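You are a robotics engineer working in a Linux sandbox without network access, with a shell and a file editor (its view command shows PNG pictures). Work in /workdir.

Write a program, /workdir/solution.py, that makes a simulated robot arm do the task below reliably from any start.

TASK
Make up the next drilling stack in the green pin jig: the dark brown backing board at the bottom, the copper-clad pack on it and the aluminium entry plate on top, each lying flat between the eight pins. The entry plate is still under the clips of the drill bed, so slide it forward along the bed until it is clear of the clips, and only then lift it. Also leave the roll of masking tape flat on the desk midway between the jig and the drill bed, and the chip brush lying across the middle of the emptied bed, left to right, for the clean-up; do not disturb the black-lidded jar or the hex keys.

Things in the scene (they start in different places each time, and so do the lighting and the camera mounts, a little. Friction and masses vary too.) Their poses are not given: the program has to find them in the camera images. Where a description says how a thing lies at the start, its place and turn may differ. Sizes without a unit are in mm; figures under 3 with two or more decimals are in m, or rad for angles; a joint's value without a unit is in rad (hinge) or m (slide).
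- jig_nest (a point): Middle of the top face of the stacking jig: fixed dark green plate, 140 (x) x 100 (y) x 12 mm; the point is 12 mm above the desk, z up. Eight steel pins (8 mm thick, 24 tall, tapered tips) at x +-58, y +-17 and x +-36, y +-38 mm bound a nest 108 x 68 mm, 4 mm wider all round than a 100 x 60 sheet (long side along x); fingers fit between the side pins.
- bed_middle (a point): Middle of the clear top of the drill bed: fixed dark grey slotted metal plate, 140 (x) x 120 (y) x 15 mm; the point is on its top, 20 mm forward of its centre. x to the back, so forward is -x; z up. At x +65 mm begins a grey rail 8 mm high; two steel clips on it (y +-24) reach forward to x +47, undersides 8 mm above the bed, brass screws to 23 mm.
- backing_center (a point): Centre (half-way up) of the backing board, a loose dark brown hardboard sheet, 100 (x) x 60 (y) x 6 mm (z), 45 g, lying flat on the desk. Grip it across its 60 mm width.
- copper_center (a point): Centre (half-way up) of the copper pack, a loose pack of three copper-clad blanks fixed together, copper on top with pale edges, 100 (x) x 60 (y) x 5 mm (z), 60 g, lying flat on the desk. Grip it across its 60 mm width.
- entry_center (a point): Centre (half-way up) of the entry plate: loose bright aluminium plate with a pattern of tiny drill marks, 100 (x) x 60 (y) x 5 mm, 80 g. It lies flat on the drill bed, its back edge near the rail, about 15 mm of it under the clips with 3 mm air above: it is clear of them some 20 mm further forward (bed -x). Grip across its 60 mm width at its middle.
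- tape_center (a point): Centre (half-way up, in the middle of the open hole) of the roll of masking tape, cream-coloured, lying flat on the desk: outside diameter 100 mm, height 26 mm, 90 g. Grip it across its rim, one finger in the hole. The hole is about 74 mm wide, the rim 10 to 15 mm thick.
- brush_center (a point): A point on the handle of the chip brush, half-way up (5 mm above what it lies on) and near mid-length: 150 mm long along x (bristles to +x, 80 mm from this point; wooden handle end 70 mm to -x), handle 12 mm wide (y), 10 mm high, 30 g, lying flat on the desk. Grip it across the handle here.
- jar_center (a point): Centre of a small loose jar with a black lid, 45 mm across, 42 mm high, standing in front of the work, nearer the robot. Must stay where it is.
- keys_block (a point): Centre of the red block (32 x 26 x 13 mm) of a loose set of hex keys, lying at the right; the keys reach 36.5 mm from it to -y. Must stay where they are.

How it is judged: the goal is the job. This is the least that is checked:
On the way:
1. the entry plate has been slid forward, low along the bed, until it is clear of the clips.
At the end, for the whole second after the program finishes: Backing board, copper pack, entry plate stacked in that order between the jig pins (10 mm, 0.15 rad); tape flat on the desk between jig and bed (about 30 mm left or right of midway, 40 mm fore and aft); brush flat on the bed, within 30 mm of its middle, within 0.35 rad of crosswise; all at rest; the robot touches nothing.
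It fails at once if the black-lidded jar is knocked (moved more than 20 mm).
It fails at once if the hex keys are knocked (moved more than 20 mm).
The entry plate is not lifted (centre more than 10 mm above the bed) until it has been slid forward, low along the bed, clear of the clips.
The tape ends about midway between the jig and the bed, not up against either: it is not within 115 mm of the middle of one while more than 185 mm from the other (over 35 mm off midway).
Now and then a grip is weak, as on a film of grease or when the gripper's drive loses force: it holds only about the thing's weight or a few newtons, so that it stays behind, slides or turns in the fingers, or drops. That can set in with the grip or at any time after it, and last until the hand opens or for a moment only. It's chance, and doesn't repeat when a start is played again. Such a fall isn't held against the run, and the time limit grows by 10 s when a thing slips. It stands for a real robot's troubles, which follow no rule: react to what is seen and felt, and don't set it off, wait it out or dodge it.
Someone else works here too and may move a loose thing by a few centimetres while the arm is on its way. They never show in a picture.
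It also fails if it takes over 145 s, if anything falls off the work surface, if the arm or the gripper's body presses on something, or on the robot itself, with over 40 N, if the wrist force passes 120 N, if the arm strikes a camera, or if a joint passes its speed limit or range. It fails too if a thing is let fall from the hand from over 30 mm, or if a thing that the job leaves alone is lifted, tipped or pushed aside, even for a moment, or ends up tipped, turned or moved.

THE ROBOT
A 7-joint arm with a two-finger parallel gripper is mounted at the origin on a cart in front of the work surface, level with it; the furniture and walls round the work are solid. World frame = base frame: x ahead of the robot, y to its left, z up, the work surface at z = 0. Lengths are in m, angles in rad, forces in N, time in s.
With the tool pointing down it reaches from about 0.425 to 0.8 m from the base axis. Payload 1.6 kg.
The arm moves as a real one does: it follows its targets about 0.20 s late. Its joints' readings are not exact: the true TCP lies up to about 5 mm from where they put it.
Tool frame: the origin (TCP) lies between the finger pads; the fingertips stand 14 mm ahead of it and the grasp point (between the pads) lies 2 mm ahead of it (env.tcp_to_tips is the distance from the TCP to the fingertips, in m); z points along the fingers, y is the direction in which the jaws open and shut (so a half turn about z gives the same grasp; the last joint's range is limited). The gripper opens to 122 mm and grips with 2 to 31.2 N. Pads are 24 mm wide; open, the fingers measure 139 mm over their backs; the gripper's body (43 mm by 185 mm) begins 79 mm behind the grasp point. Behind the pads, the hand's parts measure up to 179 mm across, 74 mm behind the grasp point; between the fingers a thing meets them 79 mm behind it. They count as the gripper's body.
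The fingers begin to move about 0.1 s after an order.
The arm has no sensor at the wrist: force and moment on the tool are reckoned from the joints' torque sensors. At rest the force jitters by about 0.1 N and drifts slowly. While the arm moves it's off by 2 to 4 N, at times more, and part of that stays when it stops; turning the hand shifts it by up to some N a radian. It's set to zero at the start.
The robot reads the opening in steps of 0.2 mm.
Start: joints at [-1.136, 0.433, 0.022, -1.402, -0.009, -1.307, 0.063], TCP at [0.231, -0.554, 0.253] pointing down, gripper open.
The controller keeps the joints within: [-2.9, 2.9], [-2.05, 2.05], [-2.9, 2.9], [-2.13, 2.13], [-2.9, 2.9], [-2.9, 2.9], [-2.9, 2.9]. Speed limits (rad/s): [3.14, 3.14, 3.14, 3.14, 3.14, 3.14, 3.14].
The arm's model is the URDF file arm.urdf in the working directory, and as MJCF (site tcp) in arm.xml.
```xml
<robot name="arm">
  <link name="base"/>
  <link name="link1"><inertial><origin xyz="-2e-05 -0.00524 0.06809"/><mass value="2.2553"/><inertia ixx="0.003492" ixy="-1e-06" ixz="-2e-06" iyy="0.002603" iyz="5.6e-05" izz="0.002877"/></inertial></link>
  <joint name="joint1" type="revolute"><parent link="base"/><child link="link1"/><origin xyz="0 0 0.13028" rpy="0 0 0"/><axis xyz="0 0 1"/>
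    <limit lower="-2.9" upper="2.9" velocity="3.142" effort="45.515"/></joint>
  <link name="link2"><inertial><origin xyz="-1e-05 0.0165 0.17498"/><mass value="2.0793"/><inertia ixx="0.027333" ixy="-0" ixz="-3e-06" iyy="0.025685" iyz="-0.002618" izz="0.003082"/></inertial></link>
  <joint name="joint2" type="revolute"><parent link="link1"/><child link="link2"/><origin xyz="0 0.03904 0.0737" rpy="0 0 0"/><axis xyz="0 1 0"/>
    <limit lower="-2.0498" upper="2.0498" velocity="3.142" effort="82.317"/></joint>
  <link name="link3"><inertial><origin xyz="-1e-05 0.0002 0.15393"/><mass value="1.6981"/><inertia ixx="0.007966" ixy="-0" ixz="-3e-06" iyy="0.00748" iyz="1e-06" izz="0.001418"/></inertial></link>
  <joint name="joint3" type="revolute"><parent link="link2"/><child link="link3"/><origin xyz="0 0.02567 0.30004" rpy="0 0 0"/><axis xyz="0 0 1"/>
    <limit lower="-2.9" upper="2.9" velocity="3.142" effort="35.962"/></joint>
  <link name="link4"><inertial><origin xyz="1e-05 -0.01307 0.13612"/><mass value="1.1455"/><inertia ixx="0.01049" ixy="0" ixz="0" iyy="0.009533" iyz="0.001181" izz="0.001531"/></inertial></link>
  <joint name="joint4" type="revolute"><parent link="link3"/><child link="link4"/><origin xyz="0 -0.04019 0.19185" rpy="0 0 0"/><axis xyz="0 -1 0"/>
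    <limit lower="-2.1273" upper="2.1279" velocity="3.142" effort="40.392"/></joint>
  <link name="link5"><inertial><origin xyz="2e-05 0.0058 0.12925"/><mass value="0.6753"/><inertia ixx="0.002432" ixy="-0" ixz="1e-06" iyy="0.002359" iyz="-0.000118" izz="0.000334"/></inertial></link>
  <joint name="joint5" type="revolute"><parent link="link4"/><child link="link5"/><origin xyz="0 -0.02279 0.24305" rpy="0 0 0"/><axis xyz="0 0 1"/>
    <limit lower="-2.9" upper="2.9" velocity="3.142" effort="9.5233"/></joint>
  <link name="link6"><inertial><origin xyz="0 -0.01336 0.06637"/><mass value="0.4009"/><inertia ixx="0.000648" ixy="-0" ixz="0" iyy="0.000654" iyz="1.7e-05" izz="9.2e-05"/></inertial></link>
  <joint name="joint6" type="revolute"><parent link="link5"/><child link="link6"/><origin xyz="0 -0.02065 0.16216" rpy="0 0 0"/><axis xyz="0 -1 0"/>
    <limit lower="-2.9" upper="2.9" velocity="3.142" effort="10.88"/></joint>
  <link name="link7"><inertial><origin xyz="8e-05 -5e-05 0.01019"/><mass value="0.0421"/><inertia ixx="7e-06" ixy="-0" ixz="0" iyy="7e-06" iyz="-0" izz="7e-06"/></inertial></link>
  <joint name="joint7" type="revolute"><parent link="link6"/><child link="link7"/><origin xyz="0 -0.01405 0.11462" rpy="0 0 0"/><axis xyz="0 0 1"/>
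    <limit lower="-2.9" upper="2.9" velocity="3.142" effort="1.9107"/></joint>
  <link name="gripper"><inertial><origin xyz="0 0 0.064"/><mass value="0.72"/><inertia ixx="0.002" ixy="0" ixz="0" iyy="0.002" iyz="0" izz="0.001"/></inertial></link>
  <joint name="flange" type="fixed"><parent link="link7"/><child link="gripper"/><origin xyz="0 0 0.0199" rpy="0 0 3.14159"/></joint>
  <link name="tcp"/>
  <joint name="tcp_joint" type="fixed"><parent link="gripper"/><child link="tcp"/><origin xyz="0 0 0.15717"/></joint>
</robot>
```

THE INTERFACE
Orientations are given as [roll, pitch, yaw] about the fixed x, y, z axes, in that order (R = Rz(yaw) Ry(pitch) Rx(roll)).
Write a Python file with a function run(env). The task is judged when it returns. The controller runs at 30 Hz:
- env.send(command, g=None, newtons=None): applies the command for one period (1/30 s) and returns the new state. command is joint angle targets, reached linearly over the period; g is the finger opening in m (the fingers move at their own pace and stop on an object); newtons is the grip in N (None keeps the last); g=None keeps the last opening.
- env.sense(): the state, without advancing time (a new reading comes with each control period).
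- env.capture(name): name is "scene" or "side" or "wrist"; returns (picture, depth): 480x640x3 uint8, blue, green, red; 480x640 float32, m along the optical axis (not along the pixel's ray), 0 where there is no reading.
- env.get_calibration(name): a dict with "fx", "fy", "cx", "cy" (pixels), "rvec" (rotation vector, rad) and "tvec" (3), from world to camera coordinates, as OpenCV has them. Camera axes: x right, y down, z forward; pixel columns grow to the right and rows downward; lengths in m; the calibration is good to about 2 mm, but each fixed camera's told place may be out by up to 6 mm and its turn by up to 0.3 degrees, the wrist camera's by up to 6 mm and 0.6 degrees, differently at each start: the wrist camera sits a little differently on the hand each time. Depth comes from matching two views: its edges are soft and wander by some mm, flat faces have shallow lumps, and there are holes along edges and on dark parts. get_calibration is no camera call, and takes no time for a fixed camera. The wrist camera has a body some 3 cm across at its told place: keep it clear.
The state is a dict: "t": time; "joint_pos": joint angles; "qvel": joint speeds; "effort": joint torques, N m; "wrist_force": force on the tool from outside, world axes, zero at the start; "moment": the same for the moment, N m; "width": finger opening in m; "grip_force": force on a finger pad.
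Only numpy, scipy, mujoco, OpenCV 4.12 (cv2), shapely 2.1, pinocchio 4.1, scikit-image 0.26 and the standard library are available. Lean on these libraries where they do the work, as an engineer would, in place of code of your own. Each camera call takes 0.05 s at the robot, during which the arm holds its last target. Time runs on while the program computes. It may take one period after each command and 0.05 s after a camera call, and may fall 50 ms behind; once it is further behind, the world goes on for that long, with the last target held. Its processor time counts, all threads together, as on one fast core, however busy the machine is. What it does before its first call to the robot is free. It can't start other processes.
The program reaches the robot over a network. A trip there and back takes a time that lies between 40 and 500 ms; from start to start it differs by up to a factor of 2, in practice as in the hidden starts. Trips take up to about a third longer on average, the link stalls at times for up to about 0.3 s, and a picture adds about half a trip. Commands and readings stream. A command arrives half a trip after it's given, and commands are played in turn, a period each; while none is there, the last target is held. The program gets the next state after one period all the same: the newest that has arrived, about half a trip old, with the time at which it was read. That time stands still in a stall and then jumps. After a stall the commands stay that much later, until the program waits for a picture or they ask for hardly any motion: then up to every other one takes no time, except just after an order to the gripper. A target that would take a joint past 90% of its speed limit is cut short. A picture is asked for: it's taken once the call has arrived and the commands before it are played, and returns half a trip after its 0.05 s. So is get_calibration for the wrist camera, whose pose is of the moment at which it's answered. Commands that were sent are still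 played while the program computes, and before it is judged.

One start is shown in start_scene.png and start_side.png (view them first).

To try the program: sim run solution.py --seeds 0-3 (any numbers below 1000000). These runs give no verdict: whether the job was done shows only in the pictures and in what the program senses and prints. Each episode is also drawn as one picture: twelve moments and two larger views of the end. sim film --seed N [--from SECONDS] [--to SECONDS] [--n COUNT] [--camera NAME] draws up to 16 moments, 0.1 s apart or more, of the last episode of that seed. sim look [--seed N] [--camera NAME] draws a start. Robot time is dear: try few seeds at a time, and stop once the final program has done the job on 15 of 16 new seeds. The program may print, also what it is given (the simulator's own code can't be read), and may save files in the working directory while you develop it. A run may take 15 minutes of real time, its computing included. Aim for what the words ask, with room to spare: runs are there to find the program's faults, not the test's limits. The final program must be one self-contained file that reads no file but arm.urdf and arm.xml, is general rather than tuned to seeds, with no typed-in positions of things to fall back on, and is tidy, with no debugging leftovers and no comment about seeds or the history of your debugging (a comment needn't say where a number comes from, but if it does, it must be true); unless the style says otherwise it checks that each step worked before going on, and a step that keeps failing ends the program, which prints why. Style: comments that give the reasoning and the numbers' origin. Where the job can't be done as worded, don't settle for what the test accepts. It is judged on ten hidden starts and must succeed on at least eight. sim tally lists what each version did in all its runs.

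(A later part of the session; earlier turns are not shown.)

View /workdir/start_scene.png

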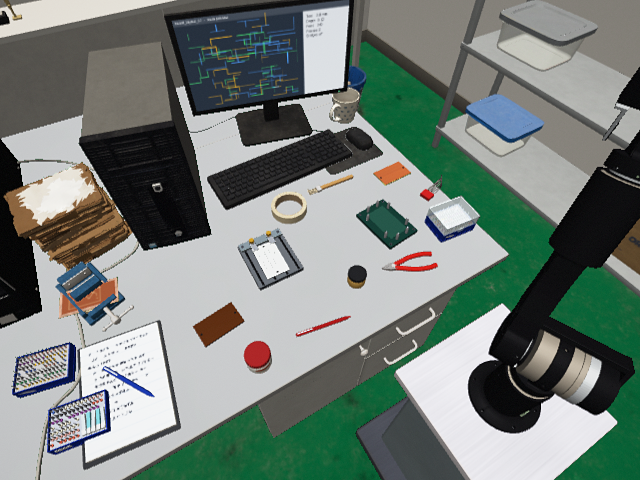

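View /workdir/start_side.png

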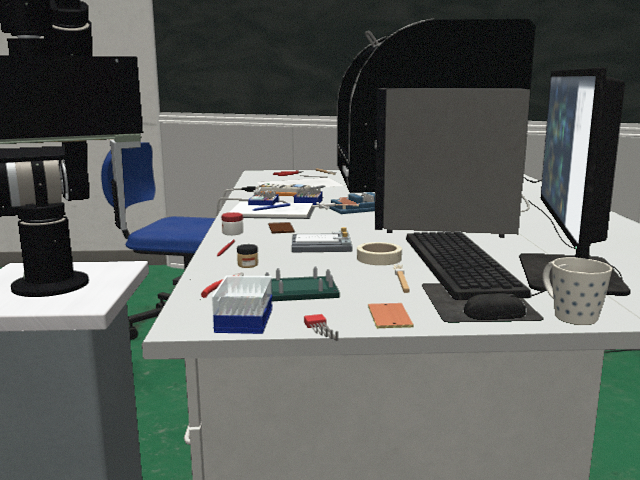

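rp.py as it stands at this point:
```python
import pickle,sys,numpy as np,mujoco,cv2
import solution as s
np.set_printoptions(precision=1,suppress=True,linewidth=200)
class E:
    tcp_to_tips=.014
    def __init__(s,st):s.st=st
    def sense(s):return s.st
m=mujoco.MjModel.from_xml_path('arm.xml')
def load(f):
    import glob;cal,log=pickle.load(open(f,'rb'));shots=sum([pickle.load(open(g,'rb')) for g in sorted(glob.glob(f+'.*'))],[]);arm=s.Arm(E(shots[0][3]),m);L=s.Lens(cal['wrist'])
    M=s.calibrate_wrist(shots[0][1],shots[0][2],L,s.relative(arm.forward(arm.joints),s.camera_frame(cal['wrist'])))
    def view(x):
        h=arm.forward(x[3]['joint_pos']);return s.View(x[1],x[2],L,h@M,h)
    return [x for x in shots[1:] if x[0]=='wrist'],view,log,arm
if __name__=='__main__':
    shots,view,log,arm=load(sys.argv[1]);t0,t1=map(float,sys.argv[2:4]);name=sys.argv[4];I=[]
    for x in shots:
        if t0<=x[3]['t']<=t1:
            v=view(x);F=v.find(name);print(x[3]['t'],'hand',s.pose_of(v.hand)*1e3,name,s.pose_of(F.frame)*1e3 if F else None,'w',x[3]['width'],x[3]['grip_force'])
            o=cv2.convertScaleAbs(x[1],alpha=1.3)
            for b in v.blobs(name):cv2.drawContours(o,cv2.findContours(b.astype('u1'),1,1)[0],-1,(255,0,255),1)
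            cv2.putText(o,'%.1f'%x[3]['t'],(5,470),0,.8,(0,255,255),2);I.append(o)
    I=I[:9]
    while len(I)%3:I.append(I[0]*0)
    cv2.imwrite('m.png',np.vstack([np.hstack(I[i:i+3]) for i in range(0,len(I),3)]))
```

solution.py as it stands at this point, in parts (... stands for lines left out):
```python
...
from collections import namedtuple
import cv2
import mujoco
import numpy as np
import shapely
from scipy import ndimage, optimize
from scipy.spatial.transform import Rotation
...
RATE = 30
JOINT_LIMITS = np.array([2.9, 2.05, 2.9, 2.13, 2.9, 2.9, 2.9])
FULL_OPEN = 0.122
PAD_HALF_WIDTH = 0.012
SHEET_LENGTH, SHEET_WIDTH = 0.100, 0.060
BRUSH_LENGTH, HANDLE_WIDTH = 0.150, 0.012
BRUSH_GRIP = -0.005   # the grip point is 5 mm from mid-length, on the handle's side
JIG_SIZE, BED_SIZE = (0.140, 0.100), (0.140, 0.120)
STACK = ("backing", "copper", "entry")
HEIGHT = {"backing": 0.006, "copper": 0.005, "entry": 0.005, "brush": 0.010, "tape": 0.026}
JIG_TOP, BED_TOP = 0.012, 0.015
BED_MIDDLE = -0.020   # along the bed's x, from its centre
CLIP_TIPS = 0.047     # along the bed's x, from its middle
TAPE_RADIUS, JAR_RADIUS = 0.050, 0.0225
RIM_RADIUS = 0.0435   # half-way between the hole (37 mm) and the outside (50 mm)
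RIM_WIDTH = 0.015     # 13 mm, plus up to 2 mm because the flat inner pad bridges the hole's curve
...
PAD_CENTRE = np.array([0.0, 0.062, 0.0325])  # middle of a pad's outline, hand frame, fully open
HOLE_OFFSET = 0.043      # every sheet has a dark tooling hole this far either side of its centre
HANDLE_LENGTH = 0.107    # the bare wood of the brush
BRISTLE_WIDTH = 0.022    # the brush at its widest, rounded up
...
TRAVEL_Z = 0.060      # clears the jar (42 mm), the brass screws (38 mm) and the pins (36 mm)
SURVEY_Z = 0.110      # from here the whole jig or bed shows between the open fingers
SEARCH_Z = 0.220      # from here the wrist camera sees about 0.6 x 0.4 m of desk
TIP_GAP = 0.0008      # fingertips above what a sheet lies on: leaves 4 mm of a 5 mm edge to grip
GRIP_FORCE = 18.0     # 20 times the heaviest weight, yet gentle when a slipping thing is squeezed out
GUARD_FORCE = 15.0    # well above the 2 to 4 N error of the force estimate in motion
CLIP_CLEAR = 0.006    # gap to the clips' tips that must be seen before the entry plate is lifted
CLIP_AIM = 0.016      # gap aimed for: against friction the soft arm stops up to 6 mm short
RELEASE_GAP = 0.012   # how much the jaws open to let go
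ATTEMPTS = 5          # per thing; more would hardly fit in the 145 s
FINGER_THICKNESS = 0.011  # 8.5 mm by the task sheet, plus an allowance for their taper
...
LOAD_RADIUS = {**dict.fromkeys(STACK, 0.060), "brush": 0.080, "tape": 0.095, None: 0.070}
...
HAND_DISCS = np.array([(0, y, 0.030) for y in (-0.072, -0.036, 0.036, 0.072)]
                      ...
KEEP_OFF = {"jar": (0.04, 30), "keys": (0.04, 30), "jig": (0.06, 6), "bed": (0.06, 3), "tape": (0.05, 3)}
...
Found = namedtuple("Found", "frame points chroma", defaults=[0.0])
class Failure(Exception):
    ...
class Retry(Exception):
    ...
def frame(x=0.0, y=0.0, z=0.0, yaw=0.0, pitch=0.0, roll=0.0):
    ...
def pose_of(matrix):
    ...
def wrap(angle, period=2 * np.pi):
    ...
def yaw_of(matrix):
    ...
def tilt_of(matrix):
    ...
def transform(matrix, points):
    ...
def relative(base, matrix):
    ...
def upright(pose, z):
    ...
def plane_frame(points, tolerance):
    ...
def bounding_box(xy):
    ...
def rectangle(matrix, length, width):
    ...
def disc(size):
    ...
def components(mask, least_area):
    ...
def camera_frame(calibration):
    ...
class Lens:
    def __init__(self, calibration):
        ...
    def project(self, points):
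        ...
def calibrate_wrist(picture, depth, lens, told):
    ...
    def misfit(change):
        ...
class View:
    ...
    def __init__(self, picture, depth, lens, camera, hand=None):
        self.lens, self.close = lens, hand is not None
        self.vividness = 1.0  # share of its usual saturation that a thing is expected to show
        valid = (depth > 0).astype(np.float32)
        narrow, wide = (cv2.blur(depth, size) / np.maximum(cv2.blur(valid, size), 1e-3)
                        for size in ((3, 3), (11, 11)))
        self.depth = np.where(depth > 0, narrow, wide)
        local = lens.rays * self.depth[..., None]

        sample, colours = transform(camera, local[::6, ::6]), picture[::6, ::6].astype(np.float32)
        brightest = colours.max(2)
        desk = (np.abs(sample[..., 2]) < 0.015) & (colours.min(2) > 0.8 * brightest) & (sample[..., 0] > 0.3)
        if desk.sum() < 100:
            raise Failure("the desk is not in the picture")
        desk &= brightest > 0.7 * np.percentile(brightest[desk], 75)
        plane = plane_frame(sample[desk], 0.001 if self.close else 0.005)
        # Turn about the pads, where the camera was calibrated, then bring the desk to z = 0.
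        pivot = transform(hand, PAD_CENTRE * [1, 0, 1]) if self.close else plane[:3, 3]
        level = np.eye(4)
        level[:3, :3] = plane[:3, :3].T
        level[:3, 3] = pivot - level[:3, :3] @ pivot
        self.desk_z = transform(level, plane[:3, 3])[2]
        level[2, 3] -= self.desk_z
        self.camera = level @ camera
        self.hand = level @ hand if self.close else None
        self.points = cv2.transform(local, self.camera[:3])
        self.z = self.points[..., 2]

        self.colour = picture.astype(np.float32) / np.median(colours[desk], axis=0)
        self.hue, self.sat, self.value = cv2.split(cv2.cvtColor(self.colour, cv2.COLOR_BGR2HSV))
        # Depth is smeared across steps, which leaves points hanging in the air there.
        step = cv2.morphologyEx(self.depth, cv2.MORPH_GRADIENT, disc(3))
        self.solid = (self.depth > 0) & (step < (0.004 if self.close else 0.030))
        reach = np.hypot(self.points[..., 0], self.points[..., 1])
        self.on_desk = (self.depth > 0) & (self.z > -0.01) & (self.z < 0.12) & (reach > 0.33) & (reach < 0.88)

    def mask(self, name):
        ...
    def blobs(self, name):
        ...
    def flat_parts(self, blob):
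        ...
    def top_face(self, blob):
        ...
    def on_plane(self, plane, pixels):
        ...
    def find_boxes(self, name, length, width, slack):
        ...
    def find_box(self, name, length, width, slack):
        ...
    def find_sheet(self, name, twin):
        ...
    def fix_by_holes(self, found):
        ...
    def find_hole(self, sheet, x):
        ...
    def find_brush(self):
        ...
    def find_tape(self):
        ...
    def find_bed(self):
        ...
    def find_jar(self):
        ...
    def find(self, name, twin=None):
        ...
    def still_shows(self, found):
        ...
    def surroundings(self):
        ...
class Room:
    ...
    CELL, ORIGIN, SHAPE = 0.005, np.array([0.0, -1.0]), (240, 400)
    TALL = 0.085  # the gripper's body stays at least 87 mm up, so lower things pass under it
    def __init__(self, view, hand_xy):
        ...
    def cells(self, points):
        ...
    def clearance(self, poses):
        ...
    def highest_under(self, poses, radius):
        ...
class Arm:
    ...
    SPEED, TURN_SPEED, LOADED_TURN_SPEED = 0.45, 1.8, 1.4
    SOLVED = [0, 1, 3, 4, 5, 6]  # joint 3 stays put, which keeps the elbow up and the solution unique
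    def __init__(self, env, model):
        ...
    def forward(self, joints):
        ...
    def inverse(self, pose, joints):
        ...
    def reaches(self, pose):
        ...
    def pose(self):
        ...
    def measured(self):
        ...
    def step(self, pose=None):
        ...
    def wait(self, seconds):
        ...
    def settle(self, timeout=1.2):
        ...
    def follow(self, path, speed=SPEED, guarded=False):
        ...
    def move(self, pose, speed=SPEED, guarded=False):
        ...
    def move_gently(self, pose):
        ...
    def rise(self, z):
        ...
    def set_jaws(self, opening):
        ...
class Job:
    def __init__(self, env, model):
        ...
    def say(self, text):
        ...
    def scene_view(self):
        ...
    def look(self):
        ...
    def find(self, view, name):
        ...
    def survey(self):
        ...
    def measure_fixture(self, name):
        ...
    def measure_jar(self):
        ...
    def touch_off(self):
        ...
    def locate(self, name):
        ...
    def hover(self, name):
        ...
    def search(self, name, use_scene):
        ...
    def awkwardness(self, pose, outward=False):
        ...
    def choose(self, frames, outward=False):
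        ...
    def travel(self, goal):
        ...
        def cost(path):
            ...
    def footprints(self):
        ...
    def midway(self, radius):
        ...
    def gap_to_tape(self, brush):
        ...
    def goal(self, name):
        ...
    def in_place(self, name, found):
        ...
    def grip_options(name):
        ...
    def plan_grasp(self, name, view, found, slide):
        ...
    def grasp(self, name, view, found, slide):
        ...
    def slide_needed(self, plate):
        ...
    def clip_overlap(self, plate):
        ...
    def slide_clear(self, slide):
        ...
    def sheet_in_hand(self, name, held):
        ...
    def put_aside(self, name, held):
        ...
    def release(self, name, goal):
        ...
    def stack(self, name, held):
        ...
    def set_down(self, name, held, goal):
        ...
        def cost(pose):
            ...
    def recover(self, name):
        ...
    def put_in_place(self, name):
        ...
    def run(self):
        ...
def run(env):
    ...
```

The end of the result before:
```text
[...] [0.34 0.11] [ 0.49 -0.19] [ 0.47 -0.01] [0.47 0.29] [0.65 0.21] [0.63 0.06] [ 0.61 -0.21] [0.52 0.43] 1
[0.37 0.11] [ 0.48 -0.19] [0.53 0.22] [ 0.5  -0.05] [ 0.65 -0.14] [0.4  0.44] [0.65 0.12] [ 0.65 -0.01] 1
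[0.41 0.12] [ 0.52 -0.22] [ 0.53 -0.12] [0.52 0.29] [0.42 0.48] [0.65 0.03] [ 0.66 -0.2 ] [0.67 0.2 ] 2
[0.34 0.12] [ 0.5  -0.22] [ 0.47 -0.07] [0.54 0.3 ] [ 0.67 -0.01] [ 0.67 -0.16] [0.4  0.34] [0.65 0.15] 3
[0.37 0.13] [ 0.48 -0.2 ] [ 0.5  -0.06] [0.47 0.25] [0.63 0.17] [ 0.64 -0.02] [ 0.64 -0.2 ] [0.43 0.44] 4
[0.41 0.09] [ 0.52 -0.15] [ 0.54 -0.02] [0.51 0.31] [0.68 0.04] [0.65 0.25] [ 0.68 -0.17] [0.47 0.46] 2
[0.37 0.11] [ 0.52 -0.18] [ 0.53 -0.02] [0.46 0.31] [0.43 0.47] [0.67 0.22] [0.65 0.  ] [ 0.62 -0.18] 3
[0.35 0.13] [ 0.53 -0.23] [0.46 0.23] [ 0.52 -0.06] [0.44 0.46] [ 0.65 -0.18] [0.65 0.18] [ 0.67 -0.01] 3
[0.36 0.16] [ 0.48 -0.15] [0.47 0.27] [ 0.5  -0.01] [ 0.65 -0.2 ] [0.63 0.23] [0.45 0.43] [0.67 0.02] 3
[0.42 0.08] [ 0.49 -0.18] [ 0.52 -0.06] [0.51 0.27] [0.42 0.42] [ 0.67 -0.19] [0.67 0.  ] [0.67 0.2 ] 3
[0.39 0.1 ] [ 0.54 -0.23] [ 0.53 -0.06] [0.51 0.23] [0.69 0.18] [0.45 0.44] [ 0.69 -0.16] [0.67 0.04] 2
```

```bash
cd /workdir; sed -i 's/(reach > 0.33)/(reach > 0.30)/' solution.py; md5sum solution.py; sim run solution.py --seeds 500-507 > o1.txt; grep -v -E "(backing|copper): in place|drawn|printed" o1.txt
```

```text
ba405932a5ec69e48f8ece866c315896  solution.py
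seed 500: ran (91.68 s, 0.05 s of it while the program computed)
  peaks (forces smoothed over 0.04 s; joint_speed as a share of its limit): {'wrist_N': 19.65, 'joint_speed': 0.58}; upsets: ['backing_board was moved 22 mm at 6.2 s']
     11.3 s  camera height corrected by 0.9 mm
     48.5 s  entry: slid 16 mm clear of the clips
     55.2 s  entry: in place, off by [-0.3  0.3  0.4] mm
     68.7 s  brush: in place, off by [0.4 1.3 0.2] mm
     84.4 s  tape: in place, off by [0.  1.3 0.4] mm
     87.2 s  brush: in place, off by [-1.4  1.5  0.4] mm
     90.3 s  entry: in place, off by [-0.1  0.1  0.3] mm
     90.3 s  done
seed 501: ran (89.61 s)
  peaks (forces smoothed over 0.04 s; joint_speed as a share of its limit): {'wrist_N': 21.39, 'joint_speed': 0.56}
     11.5 s  camera height corrected by 1.4 mm
     48.5 s  entry: slid 17 mm clear of the clips
     55.0 s  entry: in place, off by [0.  0.2 0.5] mm
     68.4 s  brush: in place, off by [0.2 0.1 0.2] mm
     83.2 s  tape: in place, off by [-3.3  1.6  0.3] mm
     85.7 s  brush: in place, off by [-1.5  0.2  0.3] mm
     88.3 s  entry: in place, off by [-1.   1.3  0.4] mm
     88.3 s  done
seed 502: ran (97.07 s)
  peaks (forces smoothed over 0.04 s; joint_speed as a share of its limit): {'wrist_N': 16.66, 'joint_speed': 0.57}; upsets: ['backing_board was moved 20 mm at 2.7 s']
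     12.4 s  camera height corrected by 0.0 mm
     52.9 s  entry: slid 16 mm clear of the clips
     59.9 s  entry: in place, off by [-0.   0.3  0.3] mm
     72.9 s  brush: in place, off by [0.2 1.4 0.2] mm
     89.5 s  tape: in place, off by [ 0.1 -1.2  0.3] mm
     92.3 s  brush: in place, off by [0.3 1.4 0.2] mm
     95.7 s  entry: in place, off by [0.2 0.1 0.3] mm
     95.7 s  done
seed 503: ran (95.14 s)
  peaks (forces smoothed over 0.04 s; joint_speed as a share of its limit): {'wrist_N': 19.67, 'joint_speed': 0.58}
     12.6 s  camera height corrected by 0.6 mm
     50.5 s  entry: slid 16 mm clear of the clips
     57.2 s  entry: in place, off by [-0.1 -0.2  0.3] mm
     71.5 s  brush: in place, off by [0.1 2.2 0.2] mm
     88.2 s  tape: in place, off by [-1.8 -2.6  0.3] mm
     90.7 s  brush: in place, off by [0.5 2.  0.2] mm
     93.8 s  entry: in place, off by [ 0.1 -0.4  0.3] mm
     93.8 s  done
seed 504: ran (92.71 s)
  peaks (forces smoothed over 0.04 s; joint_speed as a share of its limit): {'wrist_N': 18.26, 'joint_speed': 0.58}
     11.3 s  camera height corrected by -0.1 mm
     48.9 s  entry: slid 16 mm clear of the clips
     55.4 s  entry: in place, off by [-0.3 -0.1  0.2] mm
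     69.6 s  brush: in place, off by [0.5 0.5 0. ] mm
     85.8 s  tape: in place, off by [-1.9 -2.2  0.2] mm
     88.6 s  brush: in place, off by [ 1.7  1.6 -0. ] mm
     91.4 s  entry: in place, off by [ 1.3 -0.8  0.2] mm
     91.4 s  done
seed 505: ran (87.46 s, 0.05 s of it while the program computed)
  peaks (forces smoothed over 0.04 s; joint_speed as a share of its limit): {'wrist_N': 17.72, 'joint_speed': 0.56}
     11.8 s  camera height corrected by -0.1 mm
     48.0 s  entry: slid 16 mm clear of the clips
     54.4 s  entry: in place, off by [-0.1  0.3  0.2] mm
     66.9 s  brush: in place, off by [-0.9  0.4  0.2] mm
     81.4 s  tape: in place, off by [-2.5  1.8  0.2] mm
     83.7 s  brush: in place, off by [-0.9  0.2  0.2] mm
     86.1 s  entry: in place, off by [1.2 0.8 0.2] mm
     86.1 s  done
seed 506: ran (104.19 s)
  peaks (forces smoothed over 0.04 s; joint_speed as a share of its limit): {'wrist_N': 25.05, 'joint_speed': 0.56}; upsets: ['backing_board was moved 34 mm at 2.8 s']
     12.7 s  camera height corrected by 1.1 mm
     50.8 s  entry: slid 16 mm clear of the clips
     57.3 s  entry: in place, off by [ 0.  -0.1  0.4] mm
     70.6 s  brush: in place, off by [0.6 0.4 0.3] mm
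     80.3 s  tape: it slipped out of the fingers; looking again
     97.6 s  tape: in place, off by [ 0.1 -1.4  0.4] mm
    100.2 s  brush: in place, off by [0.3 0.8 0.4] mm
    102.8 s  entry: in place, off by [-0.  -0.2  0.5] mm
    102.8 s  done
seed 507: ran (88.73 s, 0.12 s of it while the program computed)
  peaks (forces smoothed over 0.04 s; joint_speed as a share of its limit): {'wrist_N': 26.37, 'joint_speed': 0.56}
     11.6 s  camera height corrected by 1.6 mm
     46.9 s  entry: slid 17 mm clear of the clips
     54.0 s  entry: in place, off by [-0.  -0.3  0.5] mm
     66.2 s  brush: in place, off by [-0.3  0.1  0.3] mm
     82.1 s  tape: in place, off by [ 1.  -1.   0.4] mm
     84.7 s  brush: in place, off by [-2.6 -0.3  0.4] mm
     87.4 s  entry: in place, off by [ 0.1 -0.4  0.5] mm
     87.4 s  done
8 run
```

```bash
cd /workdir; sim run solution.py --seeds 508-515 > o2.txt; grep -v -E "(backing|copper): in place|drawn|printed" o2.txt; python - <<'E'
import cv2,glob,numpy as np
I=[]
for s in range(500,516):
    im=cv2.imread(sorted(glob.glob(f'pics/film_*_{s}.png'))[-1]);a=np.hstack([cv2.resize(im[675:,:600],(300,225)),cv2.resize(im[675+190:675+370,600+170:600+410],(300,225))]);cv2.putText(a,str(s),(5,220),0,.6,(0,255,255),2);I.append(a)
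cv2.imwrite('m.png',np.vstack([np.hstack(I[i:i+3]) for i in range(0,15,3)]+[np.hstack([I[15],I[15]*0,I[15]*0])]))
E
sim tally solution.py | tail -12
```

View /workdir/m.png

```text
seed 508: ran (88.21 s)
  peaks (forces smoothed over 0.04 s; joint_speed as a share of its limit): {'wrist_N': 21.6, 'joint_speed': 0.57}; upsets: ['backing_board was moved 34 mm at 12.2 s']
     10.9 s  camera height corrected by 0.7 mm
     46.4 s  entry: slid 16 mm clear of the clips
     52.5 s  entry: in place, off by [-0.   0.1  0.3] mm
     64.4 s  brush: in place, off by [0.1 1.4 0.2] mm
     81.6 s  tape: in place, off by [-2.4 -1.1  0.3] mm
     84.2 s  brush: in place, off by [0.1 1.4 0.3] mm
     86.9 s  entry: in place, off by [1.5 0.5 0.3] mm
     86.9 s  done
seed 509: ran (89.37 s)
  peaks (forces smoothed over 0.04 s; joint_speed as a share of its limit): {'wrist_N': 21.96, 'joint_speed': 0.58}
     11.2 s  camera height corrected by 1.4 mm
     48.4 s  entry: slid 16 mm clear of the clips
     54.9 s  entry: in place, off by [0.1 0.1 0.5] mm
     67.5 s  brush: in place, off by [0.  0.5 0.4] mm
     82.8 s  tape: in place, off by [-1.5 -1.3  0.5] mm
     85.4 s  brush: in place, off by [-2.1  0.9  0.2] mm
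     88.0 s  entry: in place, off by [-1.4 -0.   0.5] mm
     88.0 s  done
seed 510: ran (99.24 s, 0.05 s of it while the program computed)
  peaks (forces smoothed over 0.04 s; joint_speed as a share of its limit): {'wrist_N': 17.12, 'joint_speed': 0.58}
     12.0 s  camera height corrected by -0.3 mm
     33.2 s  copper: it slipped out of the fingers; looking again
     56.0 s  entry: slid 16 mm clear of the clips
     62.8 s  entry: in place, off by [-0.1  0.6  0.2] mm
     76.3 s  brush: in place, off by [0.3 0.3 0.1] mm
     92.6 s  tape: in place, off by [2.7 0.4 0.2] mm
     95.2 s  brush: in place, off by [-0.6  1.2  0.1] mm
     97.9 s  entry: in place, off by [1.  1.9 0.2] mm
     97.9 s  done
seed 511: ran (94.97 s)
  peaks (forces smoothed over 0.04 s; joint_speed as a share of its limit): {'wrist_N': 17.17, 'joint_speed': 0.57}
     12.3 s  camera height corrected by 0.0 mm
     50.4 s  entry: slid 17 mm clear of the clips
     57.7 s  entry: in place, off by [-0.2  0.1  0.2] mm
     72.1 s  brush: in place, off by [-0.6 -0.   0.2] mm
     88.1 s  tape: in place, off by [-4.5 -1.6  0.2] mm
     90.8 s  brush: in place, off by [-1.3  0.8  0.1] mm
     93.6 s  entry: in place, off by [ 1.9 -0.   0.2] mm
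     93.6 s  done
seed 512: ran (108.28 s)
  peaks (forces smoothed over 0.04 s; joint_speed as a share of its limit): {'wrist_N': 20.95, 'joint_speed': 0.57}
     12.0 s  camera height corrected by 0.7 mm
     33.4 s  copper: it slipped out of the fingers; looking again
     58.0 s  entry: slid 15 mm clear of the clips
     58.4 s  entry: it slipped out of the fingers; looking again
     72.5 s  entry: in place, off by [0.3 0.  0.3] mm
     85.2 s  brush: in place, off by [-0.4 -0.1  0.3] mm
    101.3 s  tape: in place, off by [-0.  -0.2  0.3] mm
    103.6 s  brush: in place, off by [-0.2 -0.1  0.3] mm
    106.9 s  entry: in place, off by [0.3 0.1 0.3] mm
    106.9 s  done
seed 513: ran (105.32 s, 0.16 s of it while the program computed)
  peaks (forces smoothed over 0.04 s; joint_speed as a share of its limit): {'wrist_N': 17.07, 'joint_speed': 0.57}; upsets: ['backing_board was moved 31 mm at 6.0 s']
     12.1 s  camera height corrected by -0.0 mm
     27.6 s  backing: it did not sit square in the fingers, and was put aside; looking again
     63.1 s  entry: slid 16 mm clear of the clips
     69.8 s  entry: in place, off by [-0.3  0.   0.2] mm
     82.8 s  brush: in place, off by [-0.2  0.3  0.1] mm
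     98.6 s  tape: in place, off by [ 1.2 -1.   0.2] mm
    101.0 s  brush: in place, off by [-0.6  0.4  0.1] mm
    104.0 s  entry: in place, off by [-0.2 -0.1  0.2] mm
    104.0 s  done
seed 514: ran (100.32 s)
  peaks (forces smoothed over 0.04 s; joint_speed as a share of its limit): {'wrist_N': 24.13, 'joint_speed': 0.57}
     12.0 s  camera height corrected by 1.1 mm
     19.6 s  backing: it slipped out of the fingers; looking again
     56.1 s  entry: slid 16 mm clear of the clips
     63.0 s  entry: in place, off by [-0.1  0.2  0.4] mm
     76.1 s  brush: in place, off by [-0.1 -0.   0.3] mm
     92.9 s  tape: in place, off by [-1.3  1.3  0.4] mm
     95.6 s  brush: in place, off by [-0.4 -0.4  0.3] mm
     99.0 s  entry: in place, off by [-0.1  0.   0.4] mm
     99.0 s  done
seed 515: ran (89.01 s)
  peaks (forces smoothed over 0.04 s; joint_speed as a share of its limit): {'wrist_N': 16.33, 'joint_speed': 0.55}
     11.4 s  camera height corrected by -0.4 mm
     46.3 s  entry: slid 16 mm clear of the clips
     52.8 s  entry: in place, off by [-0.5  0.2  0.2] mm
     65.2 s  brush: in place, off by [-0.3  0.   0.1] mm
     82.3 s  tape: in place, off by [1.1 0.5 0.2] mm
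     84.5 s  brush: in place, off by [-0.5  0.3  0. ] mm
     87.7 s  entry: in place, off by [-0.4 -0.   0.2] mm
     87.7 s  done
8 run
version 3, probe1.py: 1 runs, on seeds 0; peak wrist force 27 N, highest fall 0 mm, largest shift of a thing to be left alone 0 mm
version 4, probe0.py: 10 runs, on seeds 2-11; peak wrist force 0 N, highest fall 0 mm, largest shift of a thing to be left alone 0 mm
version 5, dev.py: 6 runs, on seeds 0-4; peak wrist force 12 N, highest fall 0 mm, largest shift of a thing to be left alone 0 mm
version 6, dev.py: 11 runs, on seeds 5-10,105,202-203,300-301; peak wrist force 26 N, highest fall 32 mm, largest shift of a thing to be left alone 0 mm
version 7, inj.py: 3 runs, on seeds 11-13; peak wrist force 5 N, highest fall 23 mm, largest shift of a thing to be left alone 0 mm
version 8, inj.py: 4 runs, on seeds 12-15; peak wrist force 30 N, highest fall 36 mm, largest shift of a thing to be left alone 0 mm
version 9, inj.py: 2 runs, on seeds 13-14; peak wrist force 6 N, highest fall 19 mm, largest shift of a thing to be left alone 0 mm
version 10, probe0.py: 25 runs, on seeds 100-123,400; peak wrist force 0 N, highest fall 0 mm, largest shift of a thing to be left alone 0 mm
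version 11, solution.py: 8 runs, on seeds 200-207; peak wrist force 10 N, highest fall 0 mm, largest shift of a thing to be left alone 0 mm
version 12, solution.py: 8 runs, on seeds 202,300-306; peak wrist force 15 N, highest fall 0 mm, largest shift of a thing to be left alone 0 mm
version 13, solution.py: 8 runs, on seeds 300-301,400-405; peak wrist force 20 N, highest fall 3 mm, largest shift of a thing to be left alone 0 mm
version 14, solution.py as it stands: 16 runs, on seeds 500-515; peak wrist force 26 N, highest fall 0 mm, largest shift of a thing to be left alone 0 mm
```

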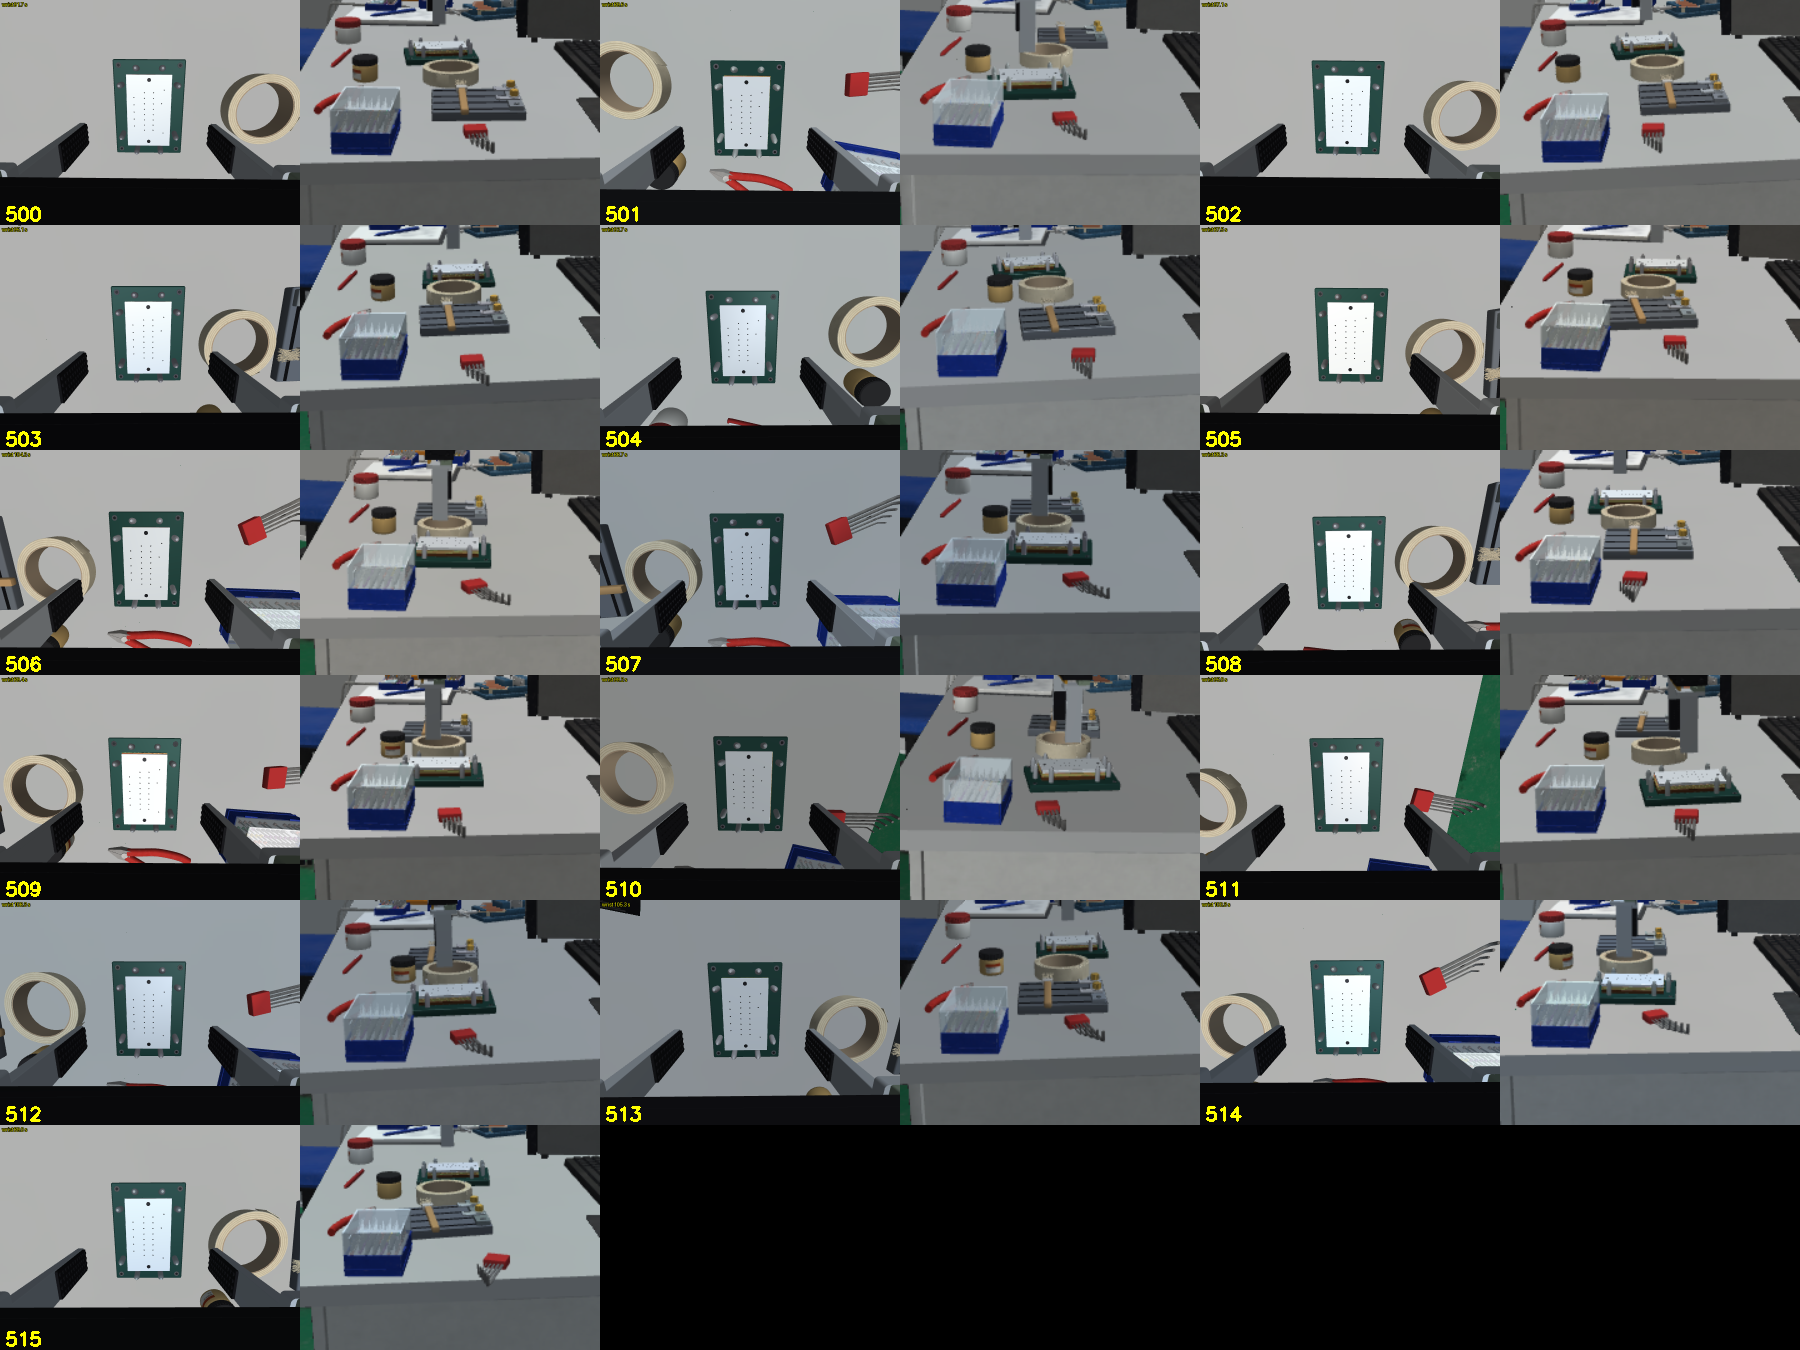

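```bash
cd /workdir; sim tally dev.py | tail -20 | cut -c1-200 | grep dev; cat > d6.py <<'E'
from rp import *
for f in ['data/r2551.pkl','data/r2769.pkl','data/r2771.pkl','data/r3023.pkl','data/r3024.pkl']:
    shots,view,log,arm=load(f);print(f)
    for i in range(1,len(log)):
        q,g,r=log[i];z=arm.forward(r['joint_pos'])[2,3]*1e3
        if log[i-1][1]==0 and g>0:print('  open t=%.1f z=%.0f width=%.0f'%(r['t'],z,r['width']*1e3))
        if g==0 and r['grip_force']<.3<log[i-1][2]['grip_force']:print('  LOST t=%.1f z=%.0f'%(r['t'],z),[round(l[2]['grip_force']) for l in log[i-18:i:2]])
E
python d6.py
```

```text
version 5, dev.py: 6 runs, on seeds 0-4; peak wrist force 12 N, highest fall 0 mm, largest shift of a thing to be left alone 0 mm
version 6, dev.py as it stands: 11 runs, on seeds 5-10,105,202-203,300-301; peak wrist force 26 N, highest fall 32 mm, largest shift of a thing to be left alone 0 mm
data/r2551.pkl
  LOST t=13.1 z=57 [28, 28, 28, 28, 28, 28, 28, 16, 4]
  open t=13.8 z=63 width=1
  open t=26.6 z=16 width=60
  open t=40.4 z=21 width=59
  open t=53.9 z=26 width=59
  LOST t=62.8 z=14 [28, 28, 16, 2, 2, 2, 2, 2, 2]
  open t=63.4 z=58 width=1
  open t=73.3 z=20 width=12
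  open t=89.7 z=8 width=13
data/r2769.pkl
  open t=19.6 z=14 width=60
  open t=33.6 z=20 width=60
  LOST t=40.3 z=18 [0, 0, 0, 0, 0, 0, 0, 0, 0]
  open t=42.9 z=17 width=60
  open t=55.7 z=26 width=60
  open t=68.6 z=19 width=12
  open t=83.1 z=7 width=13
data/r2771.pkl
  open t=19.8 z=15 width=60
  open t=34.9 z=21 width=60
  open t=50.2 z=25 width=60
  open t=62.7 z=19 width=12
  open t=78.7 z=8 width=14
data/r3023.pkl
  open t=18.8 z=16 width=60
  LOST t=29.5 z=22 [18, 18, 18, 18, 18, 18, 18, 18, 7]
  open t=30.2 z=60 width=1
  open t=44.1 z=22 width=60
  LOST t=52.6 z=22 [18, 18, 18, 18, 18, 18, 18, 18, 9]
  open t=52.6 z=22 width=32
  open t=65.0 z=27 width=60
data/r3024.pkl
  open t=20.9 z=15 width=60
  open t=35.1 z=20 width=60
  open t=46.8 z=17 width=60
  open t=55.3 z=17 width=60
  open t=68.4 z=26 width=60
  open t=81.3 z=18 width=12
  open t=96.6 z=7 width=15
```

```bash
cd /workdir; rm -rf data __pycache__ an?.py d?.py t?.py mg*.py probe?.py dev.py inj.py mkinj.py rp.py lg.py veil.py m*.png o?.txt; md5sum solution.py; grep -n -i -E "seed|debug|open\(" solution.py; ls
```

```text
ba405932a5ec69e48f8ece866c315896  solution.py
536:        seed = self.joints.copy()
537:        seed[0] = np.arctan2(pose[1], pose[0])
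538:        seed[6] = seed[0] - pose[3]
539:        return abs(seed[6]) < JOINT_LIMITS[6] - 0.2 and self.inverse(pose, seed) is not None
arm.urdf
arm.xml
pics
solution.py
start_scene.png
start_side.png
```

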